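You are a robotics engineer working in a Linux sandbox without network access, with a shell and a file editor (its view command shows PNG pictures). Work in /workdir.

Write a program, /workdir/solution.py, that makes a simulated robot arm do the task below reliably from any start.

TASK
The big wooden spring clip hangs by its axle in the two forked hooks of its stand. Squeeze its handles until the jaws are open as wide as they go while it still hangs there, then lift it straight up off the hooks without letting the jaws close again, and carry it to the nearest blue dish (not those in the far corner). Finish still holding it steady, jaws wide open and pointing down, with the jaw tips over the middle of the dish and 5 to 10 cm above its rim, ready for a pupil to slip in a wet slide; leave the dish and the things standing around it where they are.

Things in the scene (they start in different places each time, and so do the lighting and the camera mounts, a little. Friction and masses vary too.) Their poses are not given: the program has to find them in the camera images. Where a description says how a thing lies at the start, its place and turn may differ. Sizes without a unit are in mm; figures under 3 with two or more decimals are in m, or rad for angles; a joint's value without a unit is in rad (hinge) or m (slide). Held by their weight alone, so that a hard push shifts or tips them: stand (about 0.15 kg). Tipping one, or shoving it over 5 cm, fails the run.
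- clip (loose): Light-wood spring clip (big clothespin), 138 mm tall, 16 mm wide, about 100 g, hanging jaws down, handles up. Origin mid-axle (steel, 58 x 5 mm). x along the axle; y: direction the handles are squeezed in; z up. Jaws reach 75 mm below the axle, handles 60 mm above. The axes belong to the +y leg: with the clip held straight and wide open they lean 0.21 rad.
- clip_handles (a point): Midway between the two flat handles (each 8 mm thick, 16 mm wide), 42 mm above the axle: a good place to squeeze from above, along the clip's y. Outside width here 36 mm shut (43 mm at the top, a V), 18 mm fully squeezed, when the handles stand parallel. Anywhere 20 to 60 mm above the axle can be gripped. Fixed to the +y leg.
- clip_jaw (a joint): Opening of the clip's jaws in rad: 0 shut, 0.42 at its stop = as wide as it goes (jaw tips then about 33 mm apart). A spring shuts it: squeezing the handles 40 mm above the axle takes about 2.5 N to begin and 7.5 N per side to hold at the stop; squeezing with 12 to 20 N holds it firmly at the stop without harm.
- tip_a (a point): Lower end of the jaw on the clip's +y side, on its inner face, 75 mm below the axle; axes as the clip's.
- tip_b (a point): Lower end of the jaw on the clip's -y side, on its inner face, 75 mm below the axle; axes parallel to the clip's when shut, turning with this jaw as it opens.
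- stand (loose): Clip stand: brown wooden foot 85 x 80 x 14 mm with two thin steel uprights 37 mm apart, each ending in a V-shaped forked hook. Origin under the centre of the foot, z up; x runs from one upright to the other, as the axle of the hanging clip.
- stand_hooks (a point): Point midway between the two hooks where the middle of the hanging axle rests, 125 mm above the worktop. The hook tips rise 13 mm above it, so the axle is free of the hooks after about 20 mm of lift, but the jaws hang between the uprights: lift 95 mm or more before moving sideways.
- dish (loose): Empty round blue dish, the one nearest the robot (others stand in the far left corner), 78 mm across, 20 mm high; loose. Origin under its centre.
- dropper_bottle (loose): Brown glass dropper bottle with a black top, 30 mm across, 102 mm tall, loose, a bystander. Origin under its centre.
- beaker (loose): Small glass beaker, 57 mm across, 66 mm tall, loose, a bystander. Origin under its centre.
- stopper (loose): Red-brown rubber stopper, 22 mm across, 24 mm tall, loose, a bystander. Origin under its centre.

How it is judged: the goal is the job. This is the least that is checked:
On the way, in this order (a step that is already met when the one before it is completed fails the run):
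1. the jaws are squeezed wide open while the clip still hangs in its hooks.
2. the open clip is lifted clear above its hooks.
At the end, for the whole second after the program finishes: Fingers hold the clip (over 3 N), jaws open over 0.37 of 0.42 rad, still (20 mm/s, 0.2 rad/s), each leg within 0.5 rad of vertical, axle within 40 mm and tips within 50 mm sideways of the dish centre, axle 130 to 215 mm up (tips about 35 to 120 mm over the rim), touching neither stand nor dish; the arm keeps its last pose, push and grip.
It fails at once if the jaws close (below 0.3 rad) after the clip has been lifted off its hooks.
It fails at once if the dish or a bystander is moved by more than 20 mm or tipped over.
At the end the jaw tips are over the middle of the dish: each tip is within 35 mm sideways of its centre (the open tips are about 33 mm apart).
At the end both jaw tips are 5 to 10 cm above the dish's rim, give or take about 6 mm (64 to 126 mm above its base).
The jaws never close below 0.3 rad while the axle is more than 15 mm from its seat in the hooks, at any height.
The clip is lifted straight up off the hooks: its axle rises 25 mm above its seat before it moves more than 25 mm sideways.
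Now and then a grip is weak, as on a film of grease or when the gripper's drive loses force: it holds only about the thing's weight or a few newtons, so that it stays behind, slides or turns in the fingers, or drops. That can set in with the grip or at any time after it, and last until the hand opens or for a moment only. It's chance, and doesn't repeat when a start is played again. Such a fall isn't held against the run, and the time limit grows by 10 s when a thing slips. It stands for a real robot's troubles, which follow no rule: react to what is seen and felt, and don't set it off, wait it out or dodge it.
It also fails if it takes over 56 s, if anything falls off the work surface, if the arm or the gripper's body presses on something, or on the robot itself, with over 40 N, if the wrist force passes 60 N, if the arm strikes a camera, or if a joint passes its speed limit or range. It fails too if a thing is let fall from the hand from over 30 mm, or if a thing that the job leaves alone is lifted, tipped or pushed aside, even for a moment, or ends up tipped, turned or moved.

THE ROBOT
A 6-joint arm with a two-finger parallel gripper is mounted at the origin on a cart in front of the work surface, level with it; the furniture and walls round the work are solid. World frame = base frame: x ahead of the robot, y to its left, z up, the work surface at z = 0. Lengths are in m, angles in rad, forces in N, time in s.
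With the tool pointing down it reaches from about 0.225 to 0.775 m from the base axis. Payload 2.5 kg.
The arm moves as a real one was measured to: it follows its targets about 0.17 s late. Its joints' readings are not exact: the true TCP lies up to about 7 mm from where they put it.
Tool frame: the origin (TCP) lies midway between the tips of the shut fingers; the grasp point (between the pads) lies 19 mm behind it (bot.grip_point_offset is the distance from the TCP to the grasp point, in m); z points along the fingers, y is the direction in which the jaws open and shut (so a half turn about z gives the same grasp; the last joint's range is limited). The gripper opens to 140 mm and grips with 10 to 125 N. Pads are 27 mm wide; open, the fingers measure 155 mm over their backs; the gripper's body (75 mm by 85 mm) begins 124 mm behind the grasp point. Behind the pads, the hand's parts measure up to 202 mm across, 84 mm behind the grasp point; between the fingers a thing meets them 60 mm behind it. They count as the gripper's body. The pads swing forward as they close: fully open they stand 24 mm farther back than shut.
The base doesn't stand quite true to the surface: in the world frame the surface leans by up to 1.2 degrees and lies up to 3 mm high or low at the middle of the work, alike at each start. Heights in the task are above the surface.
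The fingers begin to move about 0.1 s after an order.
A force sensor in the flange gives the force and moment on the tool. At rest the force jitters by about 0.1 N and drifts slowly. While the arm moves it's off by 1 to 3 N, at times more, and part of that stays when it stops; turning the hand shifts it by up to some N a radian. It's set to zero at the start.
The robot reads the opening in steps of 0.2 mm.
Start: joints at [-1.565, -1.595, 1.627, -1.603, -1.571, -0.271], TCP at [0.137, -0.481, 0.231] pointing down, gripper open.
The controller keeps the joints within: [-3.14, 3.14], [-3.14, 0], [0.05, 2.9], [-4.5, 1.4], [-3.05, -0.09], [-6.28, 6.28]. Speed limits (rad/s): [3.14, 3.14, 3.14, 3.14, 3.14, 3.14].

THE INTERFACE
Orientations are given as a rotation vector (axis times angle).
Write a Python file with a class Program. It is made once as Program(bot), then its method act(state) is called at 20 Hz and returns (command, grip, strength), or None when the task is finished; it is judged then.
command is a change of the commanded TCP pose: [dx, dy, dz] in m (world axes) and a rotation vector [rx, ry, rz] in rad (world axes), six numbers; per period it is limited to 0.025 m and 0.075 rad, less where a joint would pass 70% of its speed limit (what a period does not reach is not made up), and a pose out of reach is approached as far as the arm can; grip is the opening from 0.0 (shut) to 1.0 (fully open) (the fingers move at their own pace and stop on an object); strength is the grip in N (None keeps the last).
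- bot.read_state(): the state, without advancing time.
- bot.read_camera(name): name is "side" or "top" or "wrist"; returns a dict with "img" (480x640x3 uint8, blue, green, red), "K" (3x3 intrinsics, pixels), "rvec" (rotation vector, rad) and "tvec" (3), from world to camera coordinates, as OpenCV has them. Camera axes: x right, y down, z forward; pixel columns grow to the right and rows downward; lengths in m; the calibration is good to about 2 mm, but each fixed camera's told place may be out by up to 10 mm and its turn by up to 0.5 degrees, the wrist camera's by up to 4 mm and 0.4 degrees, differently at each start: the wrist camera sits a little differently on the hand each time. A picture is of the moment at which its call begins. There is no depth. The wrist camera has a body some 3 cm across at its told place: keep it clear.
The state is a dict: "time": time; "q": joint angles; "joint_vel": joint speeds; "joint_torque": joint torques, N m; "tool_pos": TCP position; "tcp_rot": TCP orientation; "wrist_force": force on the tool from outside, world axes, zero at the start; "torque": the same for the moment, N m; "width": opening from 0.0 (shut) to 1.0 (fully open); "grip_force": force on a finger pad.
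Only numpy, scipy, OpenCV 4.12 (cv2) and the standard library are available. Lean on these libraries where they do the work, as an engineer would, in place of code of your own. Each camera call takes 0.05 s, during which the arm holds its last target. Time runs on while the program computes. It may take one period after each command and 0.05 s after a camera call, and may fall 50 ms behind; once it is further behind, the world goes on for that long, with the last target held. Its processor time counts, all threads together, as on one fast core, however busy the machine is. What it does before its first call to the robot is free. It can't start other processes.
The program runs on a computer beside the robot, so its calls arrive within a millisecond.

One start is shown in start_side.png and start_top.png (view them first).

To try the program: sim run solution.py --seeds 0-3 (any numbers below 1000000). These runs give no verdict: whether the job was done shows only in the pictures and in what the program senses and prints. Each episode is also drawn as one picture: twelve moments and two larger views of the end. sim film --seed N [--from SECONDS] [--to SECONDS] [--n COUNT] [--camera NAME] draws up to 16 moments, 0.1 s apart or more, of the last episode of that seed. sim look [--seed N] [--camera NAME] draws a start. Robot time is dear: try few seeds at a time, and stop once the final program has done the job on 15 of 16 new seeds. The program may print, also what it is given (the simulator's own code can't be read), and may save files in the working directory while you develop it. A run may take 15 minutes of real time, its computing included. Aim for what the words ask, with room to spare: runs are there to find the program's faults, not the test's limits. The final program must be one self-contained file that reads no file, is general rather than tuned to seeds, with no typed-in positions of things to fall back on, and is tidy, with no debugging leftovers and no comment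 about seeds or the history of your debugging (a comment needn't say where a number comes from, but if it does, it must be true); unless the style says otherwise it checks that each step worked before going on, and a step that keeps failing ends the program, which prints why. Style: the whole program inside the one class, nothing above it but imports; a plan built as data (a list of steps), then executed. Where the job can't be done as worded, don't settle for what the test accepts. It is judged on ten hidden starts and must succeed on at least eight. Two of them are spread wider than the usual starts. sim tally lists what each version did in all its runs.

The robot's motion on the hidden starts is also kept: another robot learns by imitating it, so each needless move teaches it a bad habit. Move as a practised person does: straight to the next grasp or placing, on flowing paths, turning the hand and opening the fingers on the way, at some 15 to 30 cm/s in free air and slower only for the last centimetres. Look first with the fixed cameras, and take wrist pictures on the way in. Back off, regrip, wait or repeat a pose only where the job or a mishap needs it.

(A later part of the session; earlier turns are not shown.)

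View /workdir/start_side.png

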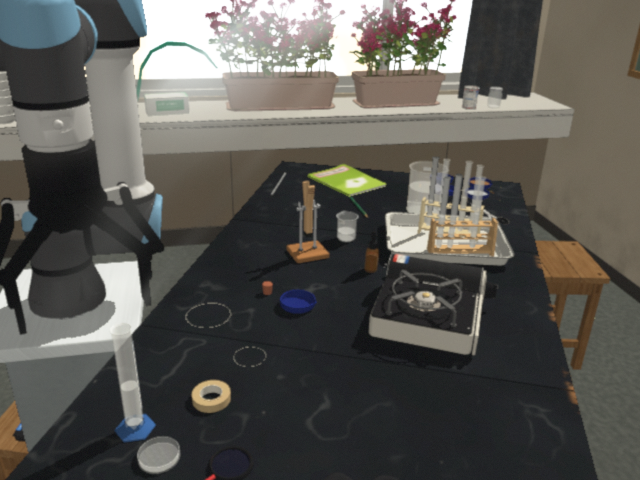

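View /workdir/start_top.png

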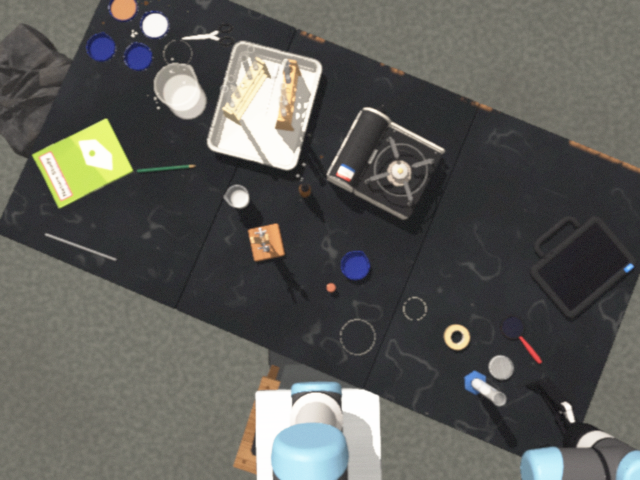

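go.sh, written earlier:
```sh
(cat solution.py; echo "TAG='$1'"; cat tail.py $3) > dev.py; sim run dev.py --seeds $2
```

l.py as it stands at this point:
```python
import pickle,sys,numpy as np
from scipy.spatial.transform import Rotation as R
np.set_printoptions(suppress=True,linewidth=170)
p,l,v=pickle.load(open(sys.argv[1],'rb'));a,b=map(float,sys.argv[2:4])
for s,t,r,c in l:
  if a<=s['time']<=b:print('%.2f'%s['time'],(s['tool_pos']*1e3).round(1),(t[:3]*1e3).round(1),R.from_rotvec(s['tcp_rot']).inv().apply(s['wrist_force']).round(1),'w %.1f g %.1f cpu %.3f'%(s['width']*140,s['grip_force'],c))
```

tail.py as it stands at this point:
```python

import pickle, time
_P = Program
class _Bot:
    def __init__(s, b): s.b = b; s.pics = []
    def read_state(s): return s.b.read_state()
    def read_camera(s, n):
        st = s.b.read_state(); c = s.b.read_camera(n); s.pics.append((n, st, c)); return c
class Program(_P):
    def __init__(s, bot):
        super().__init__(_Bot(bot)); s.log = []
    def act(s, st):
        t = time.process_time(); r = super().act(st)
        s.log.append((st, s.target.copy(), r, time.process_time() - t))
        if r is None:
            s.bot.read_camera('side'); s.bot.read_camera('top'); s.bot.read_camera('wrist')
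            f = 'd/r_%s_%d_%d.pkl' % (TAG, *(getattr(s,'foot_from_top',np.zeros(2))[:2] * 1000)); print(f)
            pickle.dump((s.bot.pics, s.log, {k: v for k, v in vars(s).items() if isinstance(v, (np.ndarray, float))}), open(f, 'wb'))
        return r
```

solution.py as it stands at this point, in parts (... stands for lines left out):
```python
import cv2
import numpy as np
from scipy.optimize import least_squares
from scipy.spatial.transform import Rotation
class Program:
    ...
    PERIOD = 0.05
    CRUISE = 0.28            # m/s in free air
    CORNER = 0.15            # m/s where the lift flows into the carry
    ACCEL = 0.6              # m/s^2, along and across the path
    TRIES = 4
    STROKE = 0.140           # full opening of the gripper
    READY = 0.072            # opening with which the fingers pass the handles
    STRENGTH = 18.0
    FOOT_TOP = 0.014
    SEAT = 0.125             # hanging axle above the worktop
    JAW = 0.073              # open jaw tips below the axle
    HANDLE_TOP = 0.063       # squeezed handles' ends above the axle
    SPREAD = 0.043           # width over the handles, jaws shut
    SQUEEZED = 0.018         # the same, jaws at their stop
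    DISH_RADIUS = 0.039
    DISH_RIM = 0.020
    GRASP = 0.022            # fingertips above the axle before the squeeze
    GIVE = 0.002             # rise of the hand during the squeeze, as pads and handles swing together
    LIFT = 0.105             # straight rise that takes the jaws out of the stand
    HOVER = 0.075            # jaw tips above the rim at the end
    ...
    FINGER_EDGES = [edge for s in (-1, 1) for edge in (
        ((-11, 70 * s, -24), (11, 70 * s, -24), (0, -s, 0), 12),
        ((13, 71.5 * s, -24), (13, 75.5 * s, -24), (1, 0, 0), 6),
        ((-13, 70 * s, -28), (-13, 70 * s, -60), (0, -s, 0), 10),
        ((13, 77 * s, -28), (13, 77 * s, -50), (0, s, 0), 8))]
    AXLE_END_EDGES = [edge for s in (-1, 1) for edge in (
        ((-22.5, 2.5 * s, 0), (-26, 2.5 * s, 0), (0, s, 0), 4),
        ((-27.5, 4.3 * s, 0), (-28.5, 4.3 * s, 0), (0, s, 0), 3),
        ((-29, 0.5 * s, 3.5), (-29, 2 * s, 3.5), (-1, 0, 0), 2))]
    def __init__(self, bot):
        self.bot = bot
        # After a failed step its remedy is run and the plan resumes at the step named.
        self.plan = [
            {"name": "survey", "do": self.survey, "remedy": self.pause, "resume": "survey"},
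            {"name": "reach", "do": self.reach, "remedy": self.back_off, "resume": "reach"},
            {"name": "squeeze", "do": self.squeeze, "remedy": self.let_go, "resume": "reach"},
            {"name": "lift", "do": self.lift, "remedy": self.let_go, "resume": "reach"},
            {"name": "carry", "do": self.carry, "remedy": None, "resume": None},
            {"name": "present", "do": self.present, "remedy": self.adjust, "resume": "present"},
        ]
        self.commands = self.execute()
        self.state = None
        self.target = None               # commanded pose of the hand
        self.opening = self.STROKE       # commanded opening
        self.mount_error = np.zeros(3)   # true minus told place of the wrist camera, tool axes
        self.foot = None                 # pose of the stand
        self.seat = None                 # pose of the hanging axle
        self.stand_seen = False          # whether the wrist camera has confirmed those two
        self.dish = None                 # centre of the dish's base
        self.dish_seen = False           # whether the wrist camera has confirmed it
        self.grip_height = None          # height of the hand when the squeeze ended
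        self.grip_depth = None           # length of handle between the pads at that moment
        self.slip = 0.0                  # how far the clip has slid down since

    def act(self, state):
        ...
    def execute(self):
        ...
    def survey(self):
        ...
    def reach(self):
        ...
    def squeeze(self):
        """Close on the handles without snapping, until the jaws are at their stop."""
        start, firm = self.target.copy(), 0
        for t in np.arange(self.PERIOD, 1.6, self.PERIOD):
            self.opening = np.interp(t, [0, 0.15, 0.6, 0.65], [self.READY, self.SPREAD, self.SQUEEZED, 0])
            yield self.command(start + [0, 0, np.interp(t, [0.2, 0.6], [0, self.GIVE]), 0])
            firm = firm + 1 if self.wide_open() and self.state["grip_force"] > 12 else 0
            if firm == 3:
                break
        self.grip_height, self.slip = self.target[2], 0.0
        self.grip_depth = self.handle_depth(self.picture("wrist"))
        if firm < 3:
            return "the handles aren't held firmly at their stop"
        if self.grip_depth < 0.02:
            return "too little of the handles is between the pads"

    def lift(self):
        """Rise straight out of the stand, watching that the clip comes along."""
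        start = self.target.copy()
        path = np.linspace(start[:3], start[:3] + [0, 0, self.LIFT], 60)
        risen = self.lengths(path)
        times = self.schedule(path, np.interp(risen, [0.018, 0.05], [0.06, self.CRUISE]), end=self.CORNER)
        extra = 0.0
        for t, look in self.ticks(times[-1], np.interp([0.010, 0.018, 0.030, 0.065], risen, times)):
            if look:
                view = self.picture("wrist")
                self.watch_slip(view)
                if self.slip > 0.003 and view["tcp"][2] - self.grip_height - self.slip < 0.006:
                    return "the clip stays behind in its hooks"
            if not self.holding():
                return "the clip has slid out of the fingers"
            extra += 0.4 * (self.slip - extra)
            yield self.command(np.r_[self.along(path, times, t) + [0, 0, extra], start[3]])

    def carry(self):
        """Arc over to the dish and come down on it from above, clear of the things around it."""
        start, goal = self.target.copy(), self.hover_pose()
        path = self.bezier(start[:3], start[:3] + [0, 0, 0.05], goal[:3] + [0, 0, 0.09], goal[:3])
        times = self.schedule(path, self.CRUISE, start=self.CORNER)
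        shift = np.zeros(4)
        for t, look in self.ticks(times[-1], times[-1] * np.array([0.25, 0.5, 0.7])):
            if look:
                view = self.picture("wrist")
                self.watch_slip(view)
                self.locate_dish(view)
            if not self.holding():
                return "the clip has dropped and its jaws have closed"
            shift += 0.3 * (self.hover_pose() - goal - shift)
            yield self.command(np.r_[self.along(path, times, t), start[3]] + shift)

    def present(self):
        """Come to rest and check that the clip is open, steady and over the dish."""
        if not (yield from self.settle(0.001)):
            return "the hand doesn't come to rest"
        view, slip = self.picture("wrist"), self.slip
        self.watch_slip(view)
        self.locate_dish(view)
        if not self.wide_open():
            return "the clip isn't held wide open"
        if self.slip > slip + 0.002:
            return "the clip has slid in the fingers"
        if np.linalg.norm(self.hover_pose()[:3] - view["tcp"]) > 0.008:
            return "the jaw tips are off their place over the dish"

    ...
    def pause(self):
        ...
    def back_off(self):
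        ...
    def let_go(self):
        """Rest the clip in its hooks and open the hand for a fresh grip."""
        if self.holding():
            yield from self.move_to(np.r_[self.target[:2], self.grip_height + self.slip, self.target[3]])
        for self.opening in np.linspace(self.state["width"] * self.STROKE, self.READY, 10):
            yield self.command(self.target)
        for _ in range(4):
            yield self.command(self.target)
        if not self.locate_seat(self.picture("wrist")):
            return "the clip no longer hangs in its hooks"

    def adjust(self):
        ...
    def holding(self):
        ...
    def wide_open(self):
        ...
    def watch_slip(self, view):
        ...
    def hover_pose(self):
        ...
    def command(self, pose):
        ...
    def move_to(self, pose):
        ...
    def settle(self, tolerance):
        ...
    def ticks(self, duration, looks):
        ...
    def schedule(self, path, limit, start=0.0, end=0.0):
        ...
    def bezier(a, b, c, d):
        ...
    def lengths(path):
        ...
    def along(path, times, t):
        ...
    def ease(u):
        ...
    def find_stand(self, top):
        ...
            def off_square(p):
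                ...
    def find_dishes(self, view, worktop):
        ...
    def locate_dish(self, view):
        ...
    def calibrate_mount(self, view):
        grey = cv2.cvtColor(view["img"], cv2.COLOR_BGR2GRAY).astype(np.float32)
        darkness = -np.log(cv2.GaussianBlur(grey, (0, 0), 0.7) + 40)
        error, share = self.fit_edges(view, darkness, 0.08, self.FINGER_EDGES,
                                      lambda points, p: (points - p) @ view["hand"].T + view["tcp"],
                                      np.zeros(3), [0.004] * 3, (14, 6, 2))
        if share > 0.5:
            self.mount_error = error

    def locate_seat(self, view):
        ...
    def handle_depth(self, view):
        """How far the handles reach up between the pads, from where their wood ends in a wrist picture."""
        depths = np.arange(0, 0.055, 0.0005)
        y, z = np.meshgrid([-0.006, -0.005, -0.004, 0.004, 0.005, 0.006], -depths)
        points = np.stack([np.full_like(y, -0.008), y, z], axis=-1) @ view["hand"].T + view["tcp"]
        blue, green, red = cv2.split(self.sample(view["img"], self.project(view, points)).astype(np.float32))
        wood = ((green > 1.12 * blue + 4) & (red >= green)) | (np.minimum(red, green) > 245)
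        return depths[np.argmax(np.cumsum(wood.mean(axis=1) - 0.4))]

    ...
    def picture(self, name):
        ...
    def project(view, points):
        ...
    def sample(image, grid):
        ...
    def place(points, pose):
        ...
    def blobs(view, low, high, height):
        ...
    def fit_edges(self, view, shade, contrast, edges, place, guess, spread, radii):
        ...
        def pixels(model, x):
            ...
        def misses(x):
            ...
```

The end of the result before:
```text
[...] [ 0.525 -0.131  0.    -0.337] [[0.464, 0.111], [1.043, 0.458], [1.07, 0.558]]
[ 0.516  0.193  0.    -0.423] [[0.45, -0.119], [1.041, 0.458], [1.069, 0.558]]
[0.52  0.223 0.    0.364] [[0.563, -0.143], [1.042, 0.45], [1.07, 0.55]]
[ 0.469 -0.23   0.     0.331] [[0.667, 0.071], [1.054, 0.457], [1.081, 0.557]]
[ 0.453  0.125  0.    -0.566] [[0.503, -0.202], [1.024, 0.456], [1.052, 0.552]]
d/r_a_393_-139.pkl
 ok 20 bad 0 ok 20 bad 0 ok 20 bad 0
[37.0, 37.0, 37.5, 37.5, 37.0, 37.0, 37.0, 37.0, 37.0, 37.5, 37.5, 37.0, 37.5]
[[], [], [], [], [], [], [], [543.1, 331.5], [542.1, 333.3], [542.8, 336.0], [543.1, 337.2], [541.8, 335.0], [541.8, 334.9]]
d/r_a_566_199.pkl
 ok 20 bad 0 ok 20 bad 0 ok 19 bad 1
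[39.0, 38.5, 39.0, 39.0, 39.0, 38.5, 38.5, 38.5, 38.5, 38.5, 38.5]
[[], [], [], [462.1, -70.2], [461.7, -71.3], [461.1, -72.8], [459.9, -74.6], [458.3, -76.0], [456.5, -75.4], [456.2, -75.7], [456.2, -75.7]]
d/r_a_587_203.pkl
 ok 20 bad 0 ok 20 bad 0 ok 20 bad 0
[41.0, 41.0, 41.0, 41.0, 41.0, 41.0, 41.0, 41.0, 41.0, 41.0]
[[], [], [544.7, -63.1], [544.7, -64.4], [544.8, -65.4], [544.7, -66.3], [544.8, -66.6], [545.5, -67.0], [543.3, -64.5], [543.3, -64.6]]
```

```bash
cd /workdir; sed -i 's/np.array(\[0.25, 0.5, 0.7\])/np.array([0.3, 0.55, 0.78])/; s/view\["tcp"\]) > 0.008/view["tcp"]) > 0.01/' solution.py
cat > sm.py <<'E'
import pickle,glob,sys,numpy as np,cv2
from solution import Program
from scipy.spatial.transform import Rotation as R
np.set_printoptions(suppress=True,linewidth=200)
class B:
    def read_state(s): return s.st
    def read_camera(s,n): return s.c
b=B();L=[]
for f in sorted(glob.glob(sys.argv[1])):
    p,l,V=pickle.load(open(f,'rb'));P=Program(b);P.mount_error=V['mount_error'];W=[]
    for r in p[5:]:
        if r[0]=='wrist': b.st,b.c=r[1:];W.append(P.picture('wrist'))
    F=np.array([R.from_rotvec(s['tcp_rot']).inv().apply(s['wrist_force']) for s,*_ in l]);i=next(i for i,x in enumerate(l) if x[0]['grip_force']>0)
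    d=F[i:i+16]-F[i-4:i-1].mean(0)
    print(f,'T',round(l[-1][0]['time'],2),'Fmax',abs(d).max(0).round(1),'w %.1f g %.1f'%(l[-1][0]['width']*140,l[-1][0]['grip_force']),'err',((V['dish']-l[-1][0]['tool_pos'])*1e3).round(1),'cpu %.3f'%max(x[3] for x in l),[round(P.handle_depth(v)*1e3).__int__() for v in W])
    L.append(np.vstack([cv2.resize(v['img'][165:345,270:390],None,fx=2,fy=2) for v in (W[0],W[-1])]+[cv2.resize([c for n,s,c in p if n=='side'][-1]['img'][120:360,200:440],(240,240))]))
while len(L)%8:L.append(L[0]*0)
cv2.imwrite('w.png',np.vstack([np.hstack(L[i:i+8]) for i in range(0,len(L),8)]))
E
sed -i "s/getattr(s,'foot_from_top',np.zeros(2))/s.foot/" tail.py; sh go.sh b 3-10; python3 sm.py 'd/r_b*'
```

View /workdir/w.png

```text
seed 3: ran (8.45 s)
  peaks (forces smoothed over 0.04 s; joint_speed as a share of its limit): {'wrist_N': 13.31, 'joint_speed': 0.3}
  printed:
    Done: the clip is held wide open over the dish.
    d/r_b_401_-153.pkl
seed 4: ran (8.9 s)
  peaks (forces smoothed over 0.04 s; joint_speed as a share of its limit): {'wrist_N': 12.32, 'joint_speed': 0.24}
  printed:
    Done: the clip is held wide open over the dish.
    d/r_b_521_115.pkl
seed 5: ran (8.65 s)
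  peaks (forces smoothed over 0.04 s; joint_speed as a share of its limit): {'wrist_N': 12.1, 'joint_speed': 0.21}
  printed:
    Done: the clip is held wide open over the dish.
    d/r_b_453_-262.pkl
seed 6: ran (9.2 s)
  peaks (forces smoothed over 0.04 s; joint_speed as a share of its limit): {'wrist_N': 11.67, 'joint_speed': 0.26}
  printed:
    Done: the clip is held wide open over the dish.
    d/r_b_503_182.pkl
seed 7: ran (8.4 s)
  peaks (forces smoothed over 0.04 s; joint_speed as a share of its limit): {'wrist_N': 11.94, 'joint_speed': 0.21}
  printed:
    Done: the clip is held wide open over the dish.
    d/r_b_523_-132.pkl
seed 8: ran (9.75 s)
  peaks (forces smoothed over 0.04 s; joint_speed as a share of its limit): {'wrist_N': 10.49, 'joint_speed': 0.26}
  printed:
    Done: the clip is held wide open over the dish.
    d/r_b_525_227.pkl
seed 9: ran (8.4 s)
  peaks (forces smoothed over 0.04 s; joint_speed as a share of its limit): {'wrist_N': 15.03, 'joint_speed': 0.3}
  printed:
    Done: the clip is held wide open over the dish.
    d/r_b_462_-237.pkl
seed 10: ran (9.45 s)
  peaks (forces smoothed over 0.04 s; joint_speed as a share of its limit): {'wrist_N': 11.64, 'joint_speed': 0.26}
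  printed:
    Done: the clip is held wide open over the dish.
    d/r_b_520_189.pkl
seed 3 drawn, picture: /workdir/pics/film_26_3.png
seed 4 drawn, picture: /workdir/pics/film_26_4.png
seed 5 drawn, picture: /workdir/pics/film_26_5.png
seed 6 drawn, picture: /workdir/pics/film_26_6.png
seed 7 drawn, picture: /workdir/pics/film_26_7.png
seed 8 drawn, picture: /workdir/pics/film_26_8.png
seed 9 drawn, picture: /workdir/pics/film_26_9.png
seed 10 drawn, picture: /workdir/pics/film_26_10.png
8 run
d/r_b_401_-153.pkl T 6.95 Fmax [ 1.5  1.8 11.3] w 16.1 g 17.5 err [  -2.     1.5 -192.8] cpu 0.057 [39, 39, 39, 39, 39, 39, 39, 39, 39, 39]
d/r_b_453_-262.pkl T 7.15 Fmax [1.2 3.5 9.5] w 15.9 g 17.5 err [  -2.     4.5 -192.7] cpu 0.067 [39, 39, 39, 39, 39, 39, 40, 39, 39, 39]
d/r_b_462_-237.pkl T 6.9 Fmax [ 0.4  3.8 12.2] w 16.1 g 17.5 err [  -1.2   -0.7 -193.2] cpu 0.050 [40, 40, 40, 40, 40, 40, 40, 40, 40, 40]
d/r_b_503_182.pkl T 7.7 Fmax [1.5 1.  9.4] w 15.9 g 17.6 err [  -1.3   -0.9 -192.8] cpu 0.066 [38, 38, 38, 38, 38, 38, 39, 39, 39, 39]
d/r_b_520_189.pkl T 7.95 Fmax [1.1 1.5 9.6] w 15.9 g 17.7 err [  -2.6    1.2 -192.9] cpu 0.037 [41, 41, 41, 41, 41, 41, 41, 41, 41, 41]
d/r_b_521_115.pkl T 7.4 Fmax [ 1.7  1.6 10.1] w 16.1 g 17.5 err [  -1.7   -0.1 -192.9] cpu 0.054 [40, 40, 40, 40, 40, 40, 40, 40, 40, 40]
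d/r_b_523_-132.pkl T 6.9 Fmax [1.9 1.3 9.5] w 16.1 g 17.8 err [   0.     1.8 -192.9] cpu 0.050 [40, 40, 40, 40, 40, 40, 40, 40, 40, 40]
d/r_b_525_227.pkl T 8.25 Fmax [1.  1.3 9.3] w 15.9 g 18.1 err [  -1.5    0.7 -192.8] cpu 0.058 [40, 40, 40, 40, 40, 40, 40, 40, 40, 40]
```

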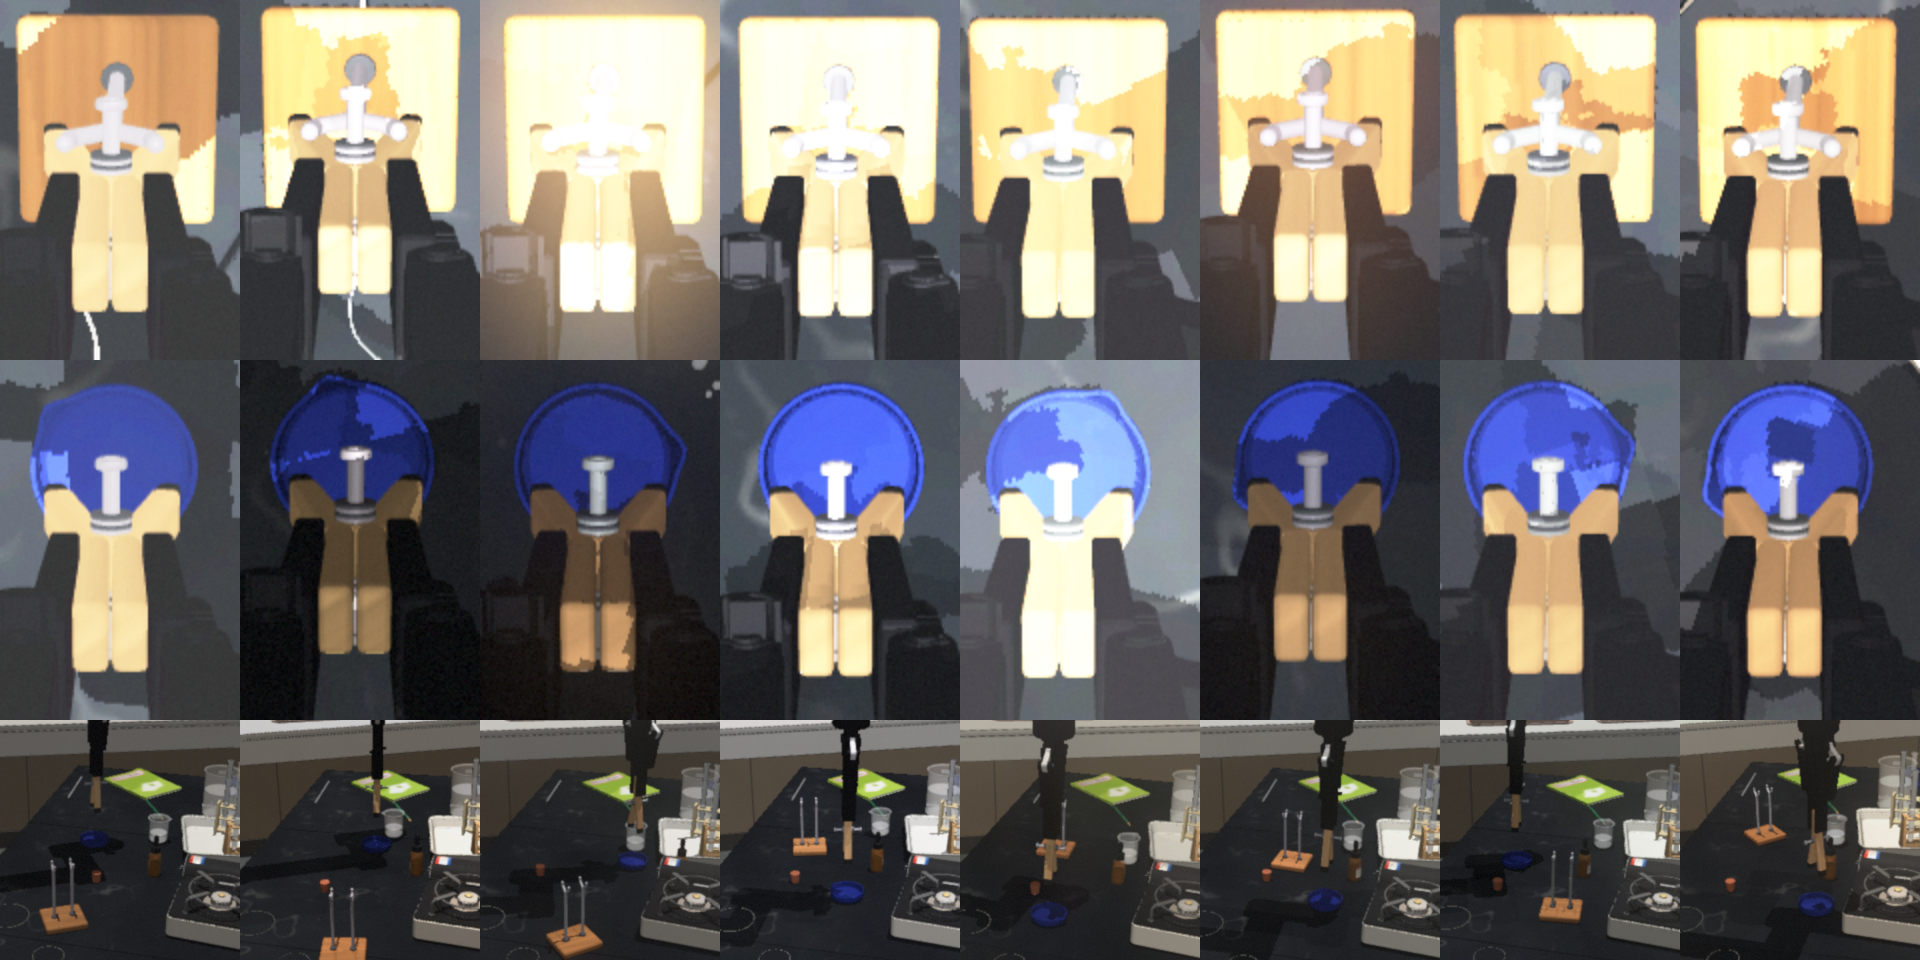

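```bash
cd /workdir; python3 - <<'E'
import re
s=open('solution.py').read()
s=s.replace("""        return depths[np.argmax(np.cumsum(wood.mean(axis=1) - 0.4))]
""","""        ends = (wood[:-6] & (red[6:] < 0.88 * red[:-6])).mean(axis=1) > 0.6
        return depths[:-6][ends].max(initial=0.0)
""")
open('solution.py','w').write(s)
E
python3 sm.py 'd/r_[ab]*' | cut -c1-22,100-; python3 l.py d/r_b_462_-237.pkl 2.4 4.5
cat > q.py <<'E'
import pickle,glob,sys,numpy as np,cv2
from solution import Program
np.set_printoptions(suppress=True,linewidth=200)
class B:
    def read_state(s): return s.st
    def read_camera(s,n): return s.c
b=B()
def view(P,r): b.st,b.c=r[1:];return P.picture(r[0])
class Q(Program):
    def fit_edges(s,*a):
        r=super().fit_edges(*a);print('%.2f'%r[1],end=' ');return r
L=[];G=[]
for f in sorted(glob.glob(sys.argv[1])):
    p,l,V=pickle.load(open(f,'rb'));P=Q(b);print(f,end=' ');P.calibrate_mount(view(P,p[1]))
    P.foot=P.find_stand(view(P,p[0]));P.dish=np.zeros(3);S=[]
    for r in p[2:5]: P.locate_seat(view(P,r));S.append((P.seat-V['seat'])[:3]*1e3)
    print(np.round(S[:2],1).tolist(),'footz %.1f'%(P.foot[2]*1e3),((P.seat-P.foot)[:2]*1e3).round(1))
    v=view(P,[r for r in p if r[0]=='side'][-1]);d=V['dish'];im=cv2.resize(v['img'],None,fx=4,fy=4,interpolation=cv2.INTER_CUBIC);im=(255*(im/255)**.6).astype('u1')
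    px=(P.project(v,d+np.array([[0,0,h] for h in (.02,.07,.095,.12)]))+.5)*4
    for q in px.astype(int): cv2.line(im,(q[0]-60,q[1]),(q[0]+60,q[1]),(0,255,0),1)
    x,y=px[1].astype(int);L.append(im[y-200:y+160,x-120:x+120])
    t0=view(P,p[0]);t1=view(P,[r for r in p if r[0]=='top'][-1]);x,y=P.project(t0,V['foot'][None,:3])[0].astype(int)
    G.append(np.vstack([cv2.resize(a[y-30:y+30,x-30:x+30],(240,240),interpolation=cv2.INTER_CUBIC) for a in (t0['img'],cv2.absdiff(t0['img'],t1['img']))]))
A=[np.vstack(x) for x in zip(L,G)]
while len(A)%8:A.append(A[0]*0)
cv2.imwrite('s.png',np.vstack([np.hstack(A[i:i+8]) for i in range(0,len(A),8)]))
E
python3 q.py 'd/r_b*'
```

View /workdir/s.png

```text
d/r_a_393_-139.pkl T 8[37, 37, 37, 37, 37, 37, 37, 37, 37, 38, 38, 37, 37]
d/r_a_566_199.pkl T 9.39, 38, 38, 38, 38, 38, 38, 38, 38, 38, 38]
d/r_a_587_203.pkl T 8.40, 40, 40, 41, 41, 41, 41, 41, 41, 41]
d/r_b_401_-153.pkl T 6[39, 39, 39, 39, 39, 39, 39, 39, 39, 39]
d/r_b_453_-262.pkl T 7, 39, 39, 39, 39, 39, 40, 39, 39, 39]
d/r_b_462_-237.pkl T 640, 40, 40, 40, 40, 40, 40, 40, 40, 40]
d/r_b_503_182.pkl T 7.38, 38, 38, 38, 38, 38, 39, 39, 39]
d/r_b_520_189.pkl T 7. 41, 41, 41, 41, 41, 41, 41, 41, 41]
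d/r_b_521_115.pkl T 7.0, 40, 40, 40, 40, 40, 40, 40, 40, 40]
d/r_b_523_-132.pkl T 6 40, 40, 40, 40, 40, 40, 40, 40, 40]
d/r_b_525_227.pkl T 8. 40, 40, 40, 40, 40, 40, 40, 40, 40]
2.40 [ 460.  -235.3  223.8] [ 461.  -234.4  195.4] [ 0.3 -3.4 -1. ] w 72.0 g 0.0 cpu 0.000
2.45 [ 460.6 -234.9  216.7] [ 460.9 -234.4  189.7] [-0.2 -3.7 -0.4] w 72.0 g 0.0 cpu 0.000
2.50 [ 460.9 -234.7  209.7] [ 460.8 -234.5  184.4] [-0.4 -3.1 -0.1] w 72.0 g 0.0 cpu 0.000
2.55 [ 460.9 -234.6  203.1] [ 460.8 -234.5  179.5] [-0.5 -3.6  0.2] w 72.0 g 0.0 cpu 0.000
2.60 [ 461.  -234.6  196.9] [ 460.8 -234.5  174.9] [-0.9 -3.5  0.4] w 72.0 g 0.0 cpu 0.000
2.65 [ 460.9 -234.6  191.1] [ 460.8 -234.5  170.4] [-0.3 -3.6  0. ] w 72.0 g 0.0 cpu 0.000
2.70 [ 460.9 -234.6  185.7] [ 460.8 -234.6  165.9] [-0.6 -3.7 -0.2] w 72.0 g 0.0 cpu 0.000
2.75 [ 460.9 -234.6  180.6] [ 460.8 -234.6  161.4] [-0.7 -3.2 -0.4] w 72.0 g 0.0 cpu 0.000
2.80 [ 460.8 -234.6  175.8] [ 460.7 -234.6  156.9] [-0.5 -3.2 -0.5] w 72.0 g 0.0 cpu 0.000
2.85 [ 460.8 -234.6  171.1] [ 460.7 -234.6  153.2] [-1.  -3.7 -0.4] w 72.0 g 0.0 cpu 0.000
2.90 [ 460.8 -234.6  166.5] [ 460.7 -234.6  151.3] [ 0.  -4.1 -0.5] w 72.0 g 0.0 cpu 0.001
2.95 [ 460.8 -234.6  162.1] [ 460.7 -234.6  150.2] [-0.4 -3.3  0.2] w 72.0 g 0.0 cpu 0.000
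3.00 [ 460.7 -234.6  158.2] [ 460.7 -234.6  150.2] [-0.7 -3.3  0.7] w 72.0 g 0.0 cpu 0.000
3.05 [ 460.7 -234.6  155.2] [ 460.7 -234.6  150.2] [-0.9 -2.8  0.2] w 72.0 g 0.0 cpu 0.000
3.10 [ 460.7 -234.5  153.1] [ 460.7 -234.6  150.2] [-0.8 -3.7  0.6] w 72.0 g 0.0 cpu 0.000
3.15 [ 460.7 -234.6  151.8] [ 460.7 -234.6  150.2] [-0.7 -3.6  0.5] w 72.0 g 0.0 cpu 0.000
3.20 [ 460.7 -234.5  151.1] [ 460.7 -234.6  150.2] [-0.2 -3.3  0.4] w 63.4 g 0.0 cpu 0.000
3.25 [ 460.7 -234.6  150.7] [ 460.7 -234.6  150.4] [-0.5 -3.5  0.3] w 53.9 g 0.0 cpu 0.000
3.30 [ 460.7 -234.5  150.5] [ 460.7 -234.6  150.7] [-0.2 -3.6  0.1] w 44.1 g 0.0 cpu 0.000
3.35 [ 460.9 -234.7  150.6] [ 460.7 -234.6  150.9] [-0.6 -2.7 -2.9] w 40.5 g 2.5 cpu 0.000
3.40 [ 461.  -234.9  150.9] [ 460.7 -234.6  151.2] [-0.6 -3.  -5.3] w 37.6 g 3.2 cpu 0.000
3.45 [ 461.1 -234.9  151.2] [ 460.7 -234.6  151.4] [-0.8 -3.  -7. ] w 34.9 g 3.7 cpu 0.000
3.50 [ 461.1 -235.   151.5] [ 460.7 -234.6  151.7] [-0.8 -3.1 -7.6] w 32.1 g 4.1 cpu 0.000
3.55 [ 461.2 -235.   151.8] [ 460.7 -234.6  151.9] [-0.7 -2.7 -7.8] w 29.4 g 4.4 cpu 0.000
3.60 [ 461.2 -235.1  152.1] [ 460.7 -234.6  152.2] [-0.5 -3.1 -8.4] w 26.7 g 4.7 cpu 0.000
3.65 [ 461.2 -235.1  152.4] [ 460.7 -234.6  152.2] [-0.5 -3.3 -8.8] w 23.9 g 5.0 cpu 0.000
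3.70 [ 461.2 -235.1  152.6] [ 460.7 -234.6  152.2] [-0.9 -2.7 -9. ] w 21.0 g 5.3 cpu 0.000
3.75 [ 461.2 -234.9  152.8] [ 460.7 -234.6  152.2] [ -0.9  -5.6 -10.4] w 18.3 g 7.0 cpu 0.000
3.80 [ 461.2 -234.6  153. ] [ 460.7 -234.6  152.2] [ -0.6  -7.2 -11.8] w 16.1 g 18.1 cpu 0.000
3.85 [ 461.2 -234.5  153. ] [ 460.7 -234.6  152.2] [ -0.5  -7.  -11.4] w 16.1 g 18.1 cpu 0.000
3.90 [ 461.2 -234.5  153. ] [ 460.7 -234.6  153.3] [ -0.5  -7.1 -11. ] w 16.1 g 18.0 cpu 0.007
4.00 [ 461.1 -234.5  153. ] [ 460.7 -234.6  155. ] [ -0.3  -6.9 -10.8] w 16.1 g 18.0 cpu 0.000
4.05 [ 461.1 -234.5  153.1] [ 460.7 -234.6  157.7] [-0.5 -6.2 -6.8] w 16.1 g 17.5 cpu 0.000
4.10 [ 460.9 -234.5  153.4] [ 460.7 -234.6  162. ] [-0.4 -4.  -0.8] w 16.1 g 17.4 cpu 0.000
4.15 [ 460.7 -234.4  154.2] [ 460.7 -234.6  166.3] [-0.5 -3.6  2.2] w 16.1 g 17.5 cpu 0.009
4.25 [ 460.7 -234.5  158.3] [ 460.7 -234.6  170.7] [-0.8 -3.   1.3] w 16.1 g 17.5 cpu 0.000
4.30 [ 460.7 -234.5  160.5] [ 460.7 -234.6  176.5] [-1.  -3.5  1.6] w 16.1 g 17.5 cpu 0.008
4.40 [ 460.7 -234.6  166.1] [ 460.7 -234.6  185.3] [-1.  -3.8  1.5] w 16.1 g 17.5 cpu 0.000
4.45 [ 460.7 -234.5  169. ] [ 460.7 -234.6  197.2] [-0.5 -3.3  2.5] w 16.1 g 17.5 cpu 0.006
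d/r_b_401_-153.pkl 0.97 0.78 0.72 0.89 0.89 0.80 0.89 [[-1.8, -0.1, 1.5], [-0.6, 0.1, -0.2]] footz 2.7 [-0.8  2. ]
d/r_b_453_-262.pkl 1.00 0.78 0.78 0.89 0.94 0.78 0.94 [[-1.4, 0.5, -3.4], [-0.5, -0.1, 0.2]] footz 8.1 [-0.9  2.2]
d/r_b_462_-237.pkl 0.96 0.84 0.72 0.89 0.83 0.80 0.89 [[0.3, 1.3, -1.0], [0.6, 0.4, 0.9]] footz 3.2 [-2.2  2.7]
d/r_b_503_182.pkl 0.93 0.78 0.89 0.83 0.89 0.81 0.89 [[-1.2, 1.5, -5.6], [-0.8, -0.1, -1.0]] footz 4.7 [-1.  1.]
d/r_b_520_189.pkl 0.93 0.77 0.83 0.83 0.89 0.83 0.89 [[-0.6, -0.9, 1.5], [-0.5, 0.7, -4.0]] footz 3.1 [-1.7  0.9]
d/r_b_521_115.pkl 0.96 0.75 0.89 0.81 0.89 0.80 0.89 [[-0.8, -1.2, 2.6], [-0.5, 1.2, -4.7]] footz 2.3 [-1.6  1.3]
d/r_b_523_-132.pkl 0.89 0.75 0.83 0.89 0.89 0.80 0.89 [[-1.2, 0.6, 0.9], [-0.1, -0.3, 1.6]] footz 2.6 [-1.   2.1]
d/r_b_525_227.pkl 0.90 0.78 0.61 0.91 0.83 0.81 0.89 [[0.2, -1.0, 1.1], [1.0, -0.8, 4.7]] footz 1.7 [-2.2  1.4]
```

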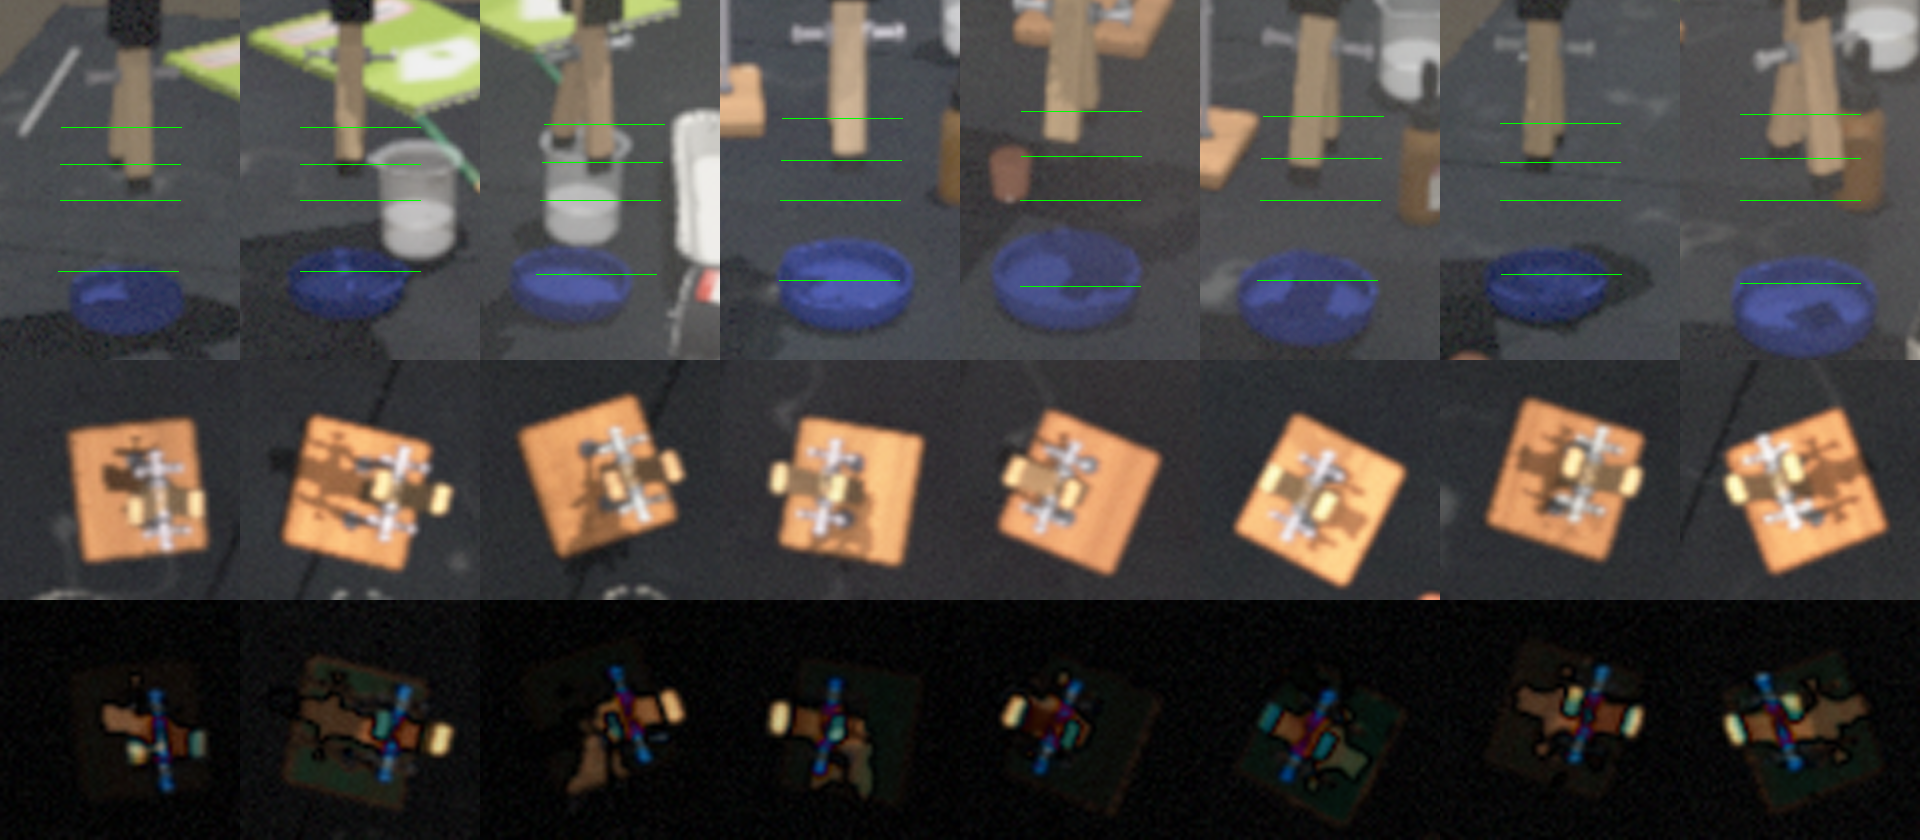

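```bash
cd /workdir; python3 - <<'E'
s=open('solution.py').read()
s=s.replace("np.arange(self.PERIOD, 1.6,","np.arange(self.PERIOD, 1.2,")
s=s.replace("""                return "the clip has slid out of the fingers"
""","""                return "the clip has slid out of the fingers"
            if not self.wide_open() and self.state["tool_pos"][2] < self.grip_height + 0.008:
                return "the fingers give way to the spring"
""")
s=s.replace("""            yield from self.move_to(np.r_[self.target[:2], self.grip_height + self.slip, self.target[3]])
""","""            seated = min(self.target[2], self.grip_height + self.slip)
            yield from self.move_to(np.r_[self.target[:2], seated, self.target[3]])
""")
s=s.replace('''"""Rest the clip in its hooks and open the hand for a fresh grip."""''','''"""Open the hand for a fresh grip; only for a clip that hasn't left its hooks or has slid back in."""''')
open('solution.py','w').write(s)
E
cat > i1.py <<'E'
_Q = Program
class Program(_Q):   # weak squeeze, then stay-behind, then a slide in the carry
    n = 0
    def let_go(s):
        s.n += 1; return (yield from super().let_go())
    def act(s, st):
        if s.n == 0: st = dict(st, grip_force=min(st['grip_force'], 5))
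        return super().act(st)
    def handle_depth(s, v):
        d = super().handle_depth(v)
        if s.n == 1: d -= max(0, v['tcp'][2] - s.grip_height - .001)
        if s.n == 2 and np.linalg.norm((v['tcp'] - s.seat[:3])[:2]) > .1: d -= .012
        return d
E
cat > i2.py <<'E'
_Q = Program
class Program(_Q):   # the clip is left behind and the fingers shut on nothing
    n = 0; inl = False
    def let_go(s):
        s.n += 1; return (yield from super().let_go())
    def lift(s):
        if s.n == 0:
            for i in range(10): s.opening = .02 + i * .004; yield s.command(s.target)
            s.inl = True
        r = yield from super().lift(); s.inl = False; return r
    def wide_open(s): return s.inl or super().wide_open()
    def watch_slip(s, v):
        if s.inl: s.opening = 0 if v['tcp'][2] > s.grip_height + .03 else s.opening
        else: super().watch_slip(v)
E
sh go.sh c 11 i1.py; sh go.sh d 12 i2.py; python3 sm.py 'd/r_[cd]*'; python3 l.py d/r_c* 4 10 | awk 'NR%2'; python3 l.py d/r_d* 4 10 | awk 'NR%2'
```

```text
seed 11: ran (14.25 s)
  peaks (forces smoothed over 0.04 s; joint_speed as a share of its limit): {'wrist_N': 13.18, 'joint_speed': 0.27}
  printed:
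    squeeze: the handles aren't held firmly at their stop
    lift: the clip stays behind in its hooks
    Done: the clip is held wide open over the dish.
    d/r_c_467_126.pkl
seed 11 drawn, picture: /workdir/pics/film_27_11.png
1 run
seed 12: ran (7.05 s)
  peaks (forces smoothed over 0.04 s; joint_speed as a share of its limit): {'wrist_N': 13.23, 'joint_speed': 0.24}
  printed:
    carry: the clip has dropped and its jaws have closed
    Giving up at 'carry': the clip has dropped and its jaws have closed
    d/r_d_430_-136.pkl
seed 12 drawn, picture: /workdir/pics/film_28_12.png
1 run
d/r_c_467_126.pkl T 12.75 Fmax [ 0.9  2.8 11.3] w 16.1 g 17.6 err [  -1.6    3.8 -204.8] cpu 0.044 [40, 0, 40, 40, 40, 0, 40, 39, 39, 40, 39, 40, 39, 40, 40, 40]
d/r_d_430_-136.pkl T 5.6 Fmax [ 1.5  1.7 10.4] w 8.7 g 0.0 err [ 126.2  292.1 -243. ] cpu 0.051 [39, 10, 5, 0, 0, 0]
4.00 [468.1 127.8 154.4] [468.2 127.8 151.6] [ 1.4 -0.9 -0.1] w 72.0 g 0.0 cpu 0.000
4.10 [468.1 127.8 152.4] [468.2 127.8 151.6] [ 1.1 -0.4  0. ] w 63.4 g 0.0 cpu 0.000
4.20 [468.1 127.8 151.8] [468.2 127.8 152.1] [ 0.8 -0.8 -0.1] w 44.1 g 0.0 cpu 0.000
4.30 [468.5 127.9 152.2] [468.2 127.8 152.6] [ 0.2 -0.7 -5.6] w 37.6 g 3.2 cpu 0.000
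4.40 [468.6 127.9 152.8] [468.2 127.8 153.1] [ 0.5 -1.  -7.5] w 32.1 g 4.0 cpu 0.000
4.50 [468.7 127.9 153.3] [468.2 127.8 153.6] [ 0.7 -0.9 -7.9] w 26.7 g 4.6 cpu 0.000
4.60 [468.7 127.9 153.9] [468.2 127.8 153.6] [ 0.3 -1.5 -8.3] w 21.0 g 5.0 cpu 0.000
4.70 [468.6 127.6 154.2] [468.2 127.8 153.6] [  0.5   2.1 -11.5] w 16.1 g 5.0 cpu 0.000
4.80 [468.7 127.6 154.3] [468.2 127.8 153.6] [  1.2   1.3 -10.9] w 16.1 g 5.0 cpu 0.000
4.90 [468.7 127.6 154.3] [468.2 127.8 153.6] [  0.9   1.4 -10.3] w 16.1 g 5.0 cpu 0.000
5.00 [468.7 127.6 154.3] [468.2 127.8 153.6] [  1.    1.4 -10.3] w 16.1 g 5.0 cpu 0.000
5.10 [468.7 127.6 154.3] [468.2 127.8 153.6] [  1.1   1.7 -10.1] w 16.1 g 5.0 cpu 0.007
5.25 [468.6 127.6 154.3] [468.2 127.8 153.6] [  1.2   1.3 -10. ] w 16.1 g 18.1 cpu 0.000
5.35 [468.7 127.6 154.4] [468.2 127.8 153.6] [  1.    1.3 -10.2] w 16.1 g 18.1 cpu 0.000
5.45 [468.2 127.8 153.7] [468.2 127.8 153.6] [ 1.2 -0.7  0.6] w 28.2 g 3.3 cpu 0.000
5.55 [468.1 127.8 153.5] [468.2 127.8 153.6] [ 0.9 -0.8  1. ] w 40.5 g 1.7 cpu 0.000
5.65 [468.2 127.8 153.6] [468.2 127.8 153.6] [ 1.2 -0.6  0. ] w 53.0 g 0.0 cpu 0.000
5.75 [468.2 127.8 153.6] [468.2 127.8 153.6] [ 1.2 -0.8 -0.4] w 65.3 g 0.0 cpu 0.000
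5.85 [468.2 127.8 153.6] [468.2 127.8 153.6] [ 1.  -0.8 -0.2] w 72.0 g 0.0 cpu 0.000
6.00 [468.2 127.8 153.6] [467.3 128.1 151.1] [ 1.  -0.6 -0.3] w 72.0 g 0.0 cpu 0.000
6.10 [468.  127.9 153. ] [466.3 128.4 148.7] [ 1.  -0.4 -0.6] w 72.0 g 0.0 cpu 0.000
6.20 [467.2 128.2 150.9] [466.3 128.4 148.7] [ 0.8 -0.6 -0.4] w 72.0 g 0.0 cpu 0.000
6.30 [466.6 128.3 149.4] [466.3 128.4 148.7] [ 1.1 -0.7  0. ] w 63.4 g 0.0 cpu 0.000
6.40 [466.4 128.4 148.9] [466.3 128.4 149.2] [ 1.  -1.5 -0.5] w 44.3 g 0.2 cpu 0.000
6.50 [466.7 128.4 149.3] [466.3 128.4 149.7] [ 0.4 -0.7 -5.8] w 37.6 g 3.2 cpu 0.000
6.60 [466.8 128.5 149.8] [466.3 128.4 150.2] [ 0.3 -0.9 -7.3] w 32.1 g 4.0 cpu 0.000
6.70 [466.8 128.5 150.4] [466.3 128.4 150.7] [ 0.2 -1.  -7.9] w 26.7 g 4.6 cpu 0.000
6.80 [466.9 128.5 150.9] [466.3 128.4 150.7] [ 0.5 -0.9 -8.1] w 21.0 g 5.2 cpu 0.000
6.90 [466.9 128.3 151.3] [466.3 128.4 150.7] [  0.6  -0.  -10.3] w 16.1 g 18.5 cpu 0.000
7.00 [467.  128.4 151.4] [466.3 128.4 151.8] [ 1.3 -1.1 -9.4] w 16.1 g 18.4 cpu 0.005
7.15 [466.9 128.3 151.5] [466.3 128.4 156.2] [ 2.  -1.5 -5.3] w 16.1 g 18.1 cpu 0.000
7.25 [466.3 128.4 152.7] [466.3 128.4 165.2] [ 0.8 -1.3  1.4] w 16.1 g 17.5 cpu 0.008
7.40 [466.2 128.4 159. ] [466.3 128.4 169.1] [ 0.5 -0.9  1.7] w 16.1 g 17.5 cpu 0.007
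7.55 [466.4 128.4 166.9] [466.3 128.4 165.1] [ 0.7 -0.5  0.2] w 16.1 g 17.5 cpu 0.000
7.65 [466.4 128.4 167.4] [466.3 128.4 160.3] [ 1.1 -0.8  0.4] w 16.1 g 17.5 cpu 0.000
7.75 [466.3 128.4 164.4] [466.3 128.4 158. ] [ 1.2 -0.6  0.4] w 16.1 g 17.5 cpu 0.000
7.85 [466.3 128.4 160.9] [466.3 128.4 158. ] [ 1.  -1.   1.2] w 16.1 g 17.5 cpu 0.000
7.95 [466.2 128.4 158.9] [466.3 128.4 158. ] [ 0.7 -0.9  0.9] w 16.1 g 17.5 cpu 0.000
8.05 [466.2 128.4 158.2] [466.3 128.4 158. ] [ 0.8 -0.5  0.7] w 16.1 g 17.5 cpu 0.000
8.15 [466.2 128.4 158. ] [466.3 128.4 158. ] [ 1.1 -0.6  0.6] w 21.9 g 4.1 cpu 0.000
8.25 [466.3 128.4 157.9] [466.3 128.4 158. ] [ 1.  -0.6  0.6] w 34.4 g 2.5 cpu 0.000
8.35 [466.3 128.4 157.9] [466.3 128.4 158. ] [ 1.1 -0.9 -0.3] w 46.7 g 0.0 cpu 0.000
8.45 [466.3 128.4 158. ] [466.3 128.4 158. ] [ 1.1 -0.5 -0.5] w 59.2 g 0.0 cpu 0.000
8.55 [466.3 128.4 158. ] [466.3 128.4 158. ] [ 1.  -0.8 -0.5] w 71.6 g 0.0 cpu 0.000
8.65 [466.3 128.4 158. ] [466.3 128.4 157.4] [ 1.1 -0.5 -0.2] w 72.0 g 0.0 cpu 0.038
8.80 [466.3 128.4 157.9] [466.  128.7 152.8] [ 1.  -0.7 -0.7] w 72.0 g 0.0 cpu 0.000
8.90 [466.3 128.5 156.4] [465.7 129.1 148.2] [ 1.1 -0.7 -0.6] w 72.0 g 0.0 cpu 0.000
9.00 [466.  128.8 152.5] [465.6 129.1 147.6] [ 1.4 -0.9 -0.3] w 72.0 g 0.0 cpu 0.001
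9.10 [465.7 129.  149.4] [465.6 129.1 147.6] [ 1.2 -0.3  0. ] w 72.0 g 0.0 cpu 0.000
9.20 [465.6 129.1 148.2] [465.6 129.1 147.9] [ 1.2 -0.6 -0.3] w 53.9 g 0.0 cpu 0.000
9.30 [465.7 129.1 148. ] [465.6 129.1 148.4] [ 0.8 -0.7 -4.5] w 40.5 g 2.7 cpu 0.000
9.40 [466.  129.1 148.5] [465.6 129.1 148.9] [ 0.3 -1.2 -7.1] w 34.9 g 3.7 cpu 0.001
9.50 [466.1 129.2 149. ] [465.6 129.1 149.4] [ 0.6 -0.8 -7.6] w 29.4 g 4.3 cpu 0.000
9.60 [466.2 129.2 149.6] [465.6 129.1 149.6] [ 0.2 -1.2 -8.4] w 23.9 g 4.9 cpu 0.000
9.70 [466.2 129.2 150.1] [465.6 129.1 149.6] [ 0.6 -0.8 -9.3] w 18.3 g 5.6 cpu 0.000
9.80 [466.2 129.  150.4] [465.6 129.1 149.6] [  0.7  -0.3 -10.4] w 16.1 g 18.6 cpu 0.000
9.95 [466.2 129.  150.4] [465.6 129.1 152.4] [ 1.  -0.3 -9.5] w 16.1 g 18.5 cpu 0.001
4.00 [ 429.9 -134.9  153.3] [ 429.2 -134.6  152.6] [ 1.3 -0.9 -9.9] w 16.1 g 18.5 cpu 0.000
4.15 [ 429.9 -134.9  153.4] [ 429.2 -134.6  152.6] [ 1.7 -0.7 -8.9] w 16.1 g 18.5 cpu 0.000
4.25 [ 429.6 -134.8  153.1] [ 429.2 -134.6  152.6] [ 0.2 -0.1 -6.8] w 19.8 g 5.1 cpu 0.000
4.35 [ 429.2 -134.6  152.7] [ 429.2 -134.6  152.6] [0.8 0.2 0.7] w 27.9 g 3.5 cpu 0.000
4.45 [ 429.1 -134.6  152.5] [ 429.2 -134.6  152.6] [0.3 0.6 0.9] w 35.9 g 2.4 cpu 0.000
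4.55 [ 429.1 -134.6  152.5] [ 429.2 -134.6  152.6] [0.4 0.3 0.2] w 43.8 g 0.0 cpu 0.000
4.65 [ 429.1 -134.6  152.6] [ 429.2 -134.6  155.3] [0.6 0.3 0.2] w 51.8 g 0.0 cpu 0.000
4.75 [ 429.1 -134.6  153.3] [ 429.2 -134.6  162.4] [0.7 0.4 0.5] w 55.9 g 0.0 cpu 0.000
4.90 [ 429.2 -134.6  158.7] [ 429.2 -134.6  171. ] [0.4 0.3 0.3] w 55.9 g 0.0 cpu 0.000
5.05 [ 429.2 -134.6  166.6] [ 429.2 -134.6  185.6] [ 0.6  0.4 -0.2] w 55.9 g 0.0 cpu 0.000
5.20 [ 429.2 -134.7  178.1] [ 429.2 -134.6  212.5] [0.4 0.7 0.2] w 55.9 g 0.0 cpu 0.000
5.35 [ 429.4 -134.8  199.1] [ 429.2 -134.6  240.5] [ 0.8  0.5 -0.2] w 55.9 g 0.0 cpu 0.000
5.45 [ 429.4 -134.8  217.6] [ 429.2 -134.6  257.6] [0.7 1.  1.2] w 46.2 g 0.0 cpu 0.000
5.55 [ 429.6 -134.9  238. ] [ 430.4 -131.8  265.5] [ 0.2  0.3 -0.6] w 21.2 g 0.0 cpu 0.000
```

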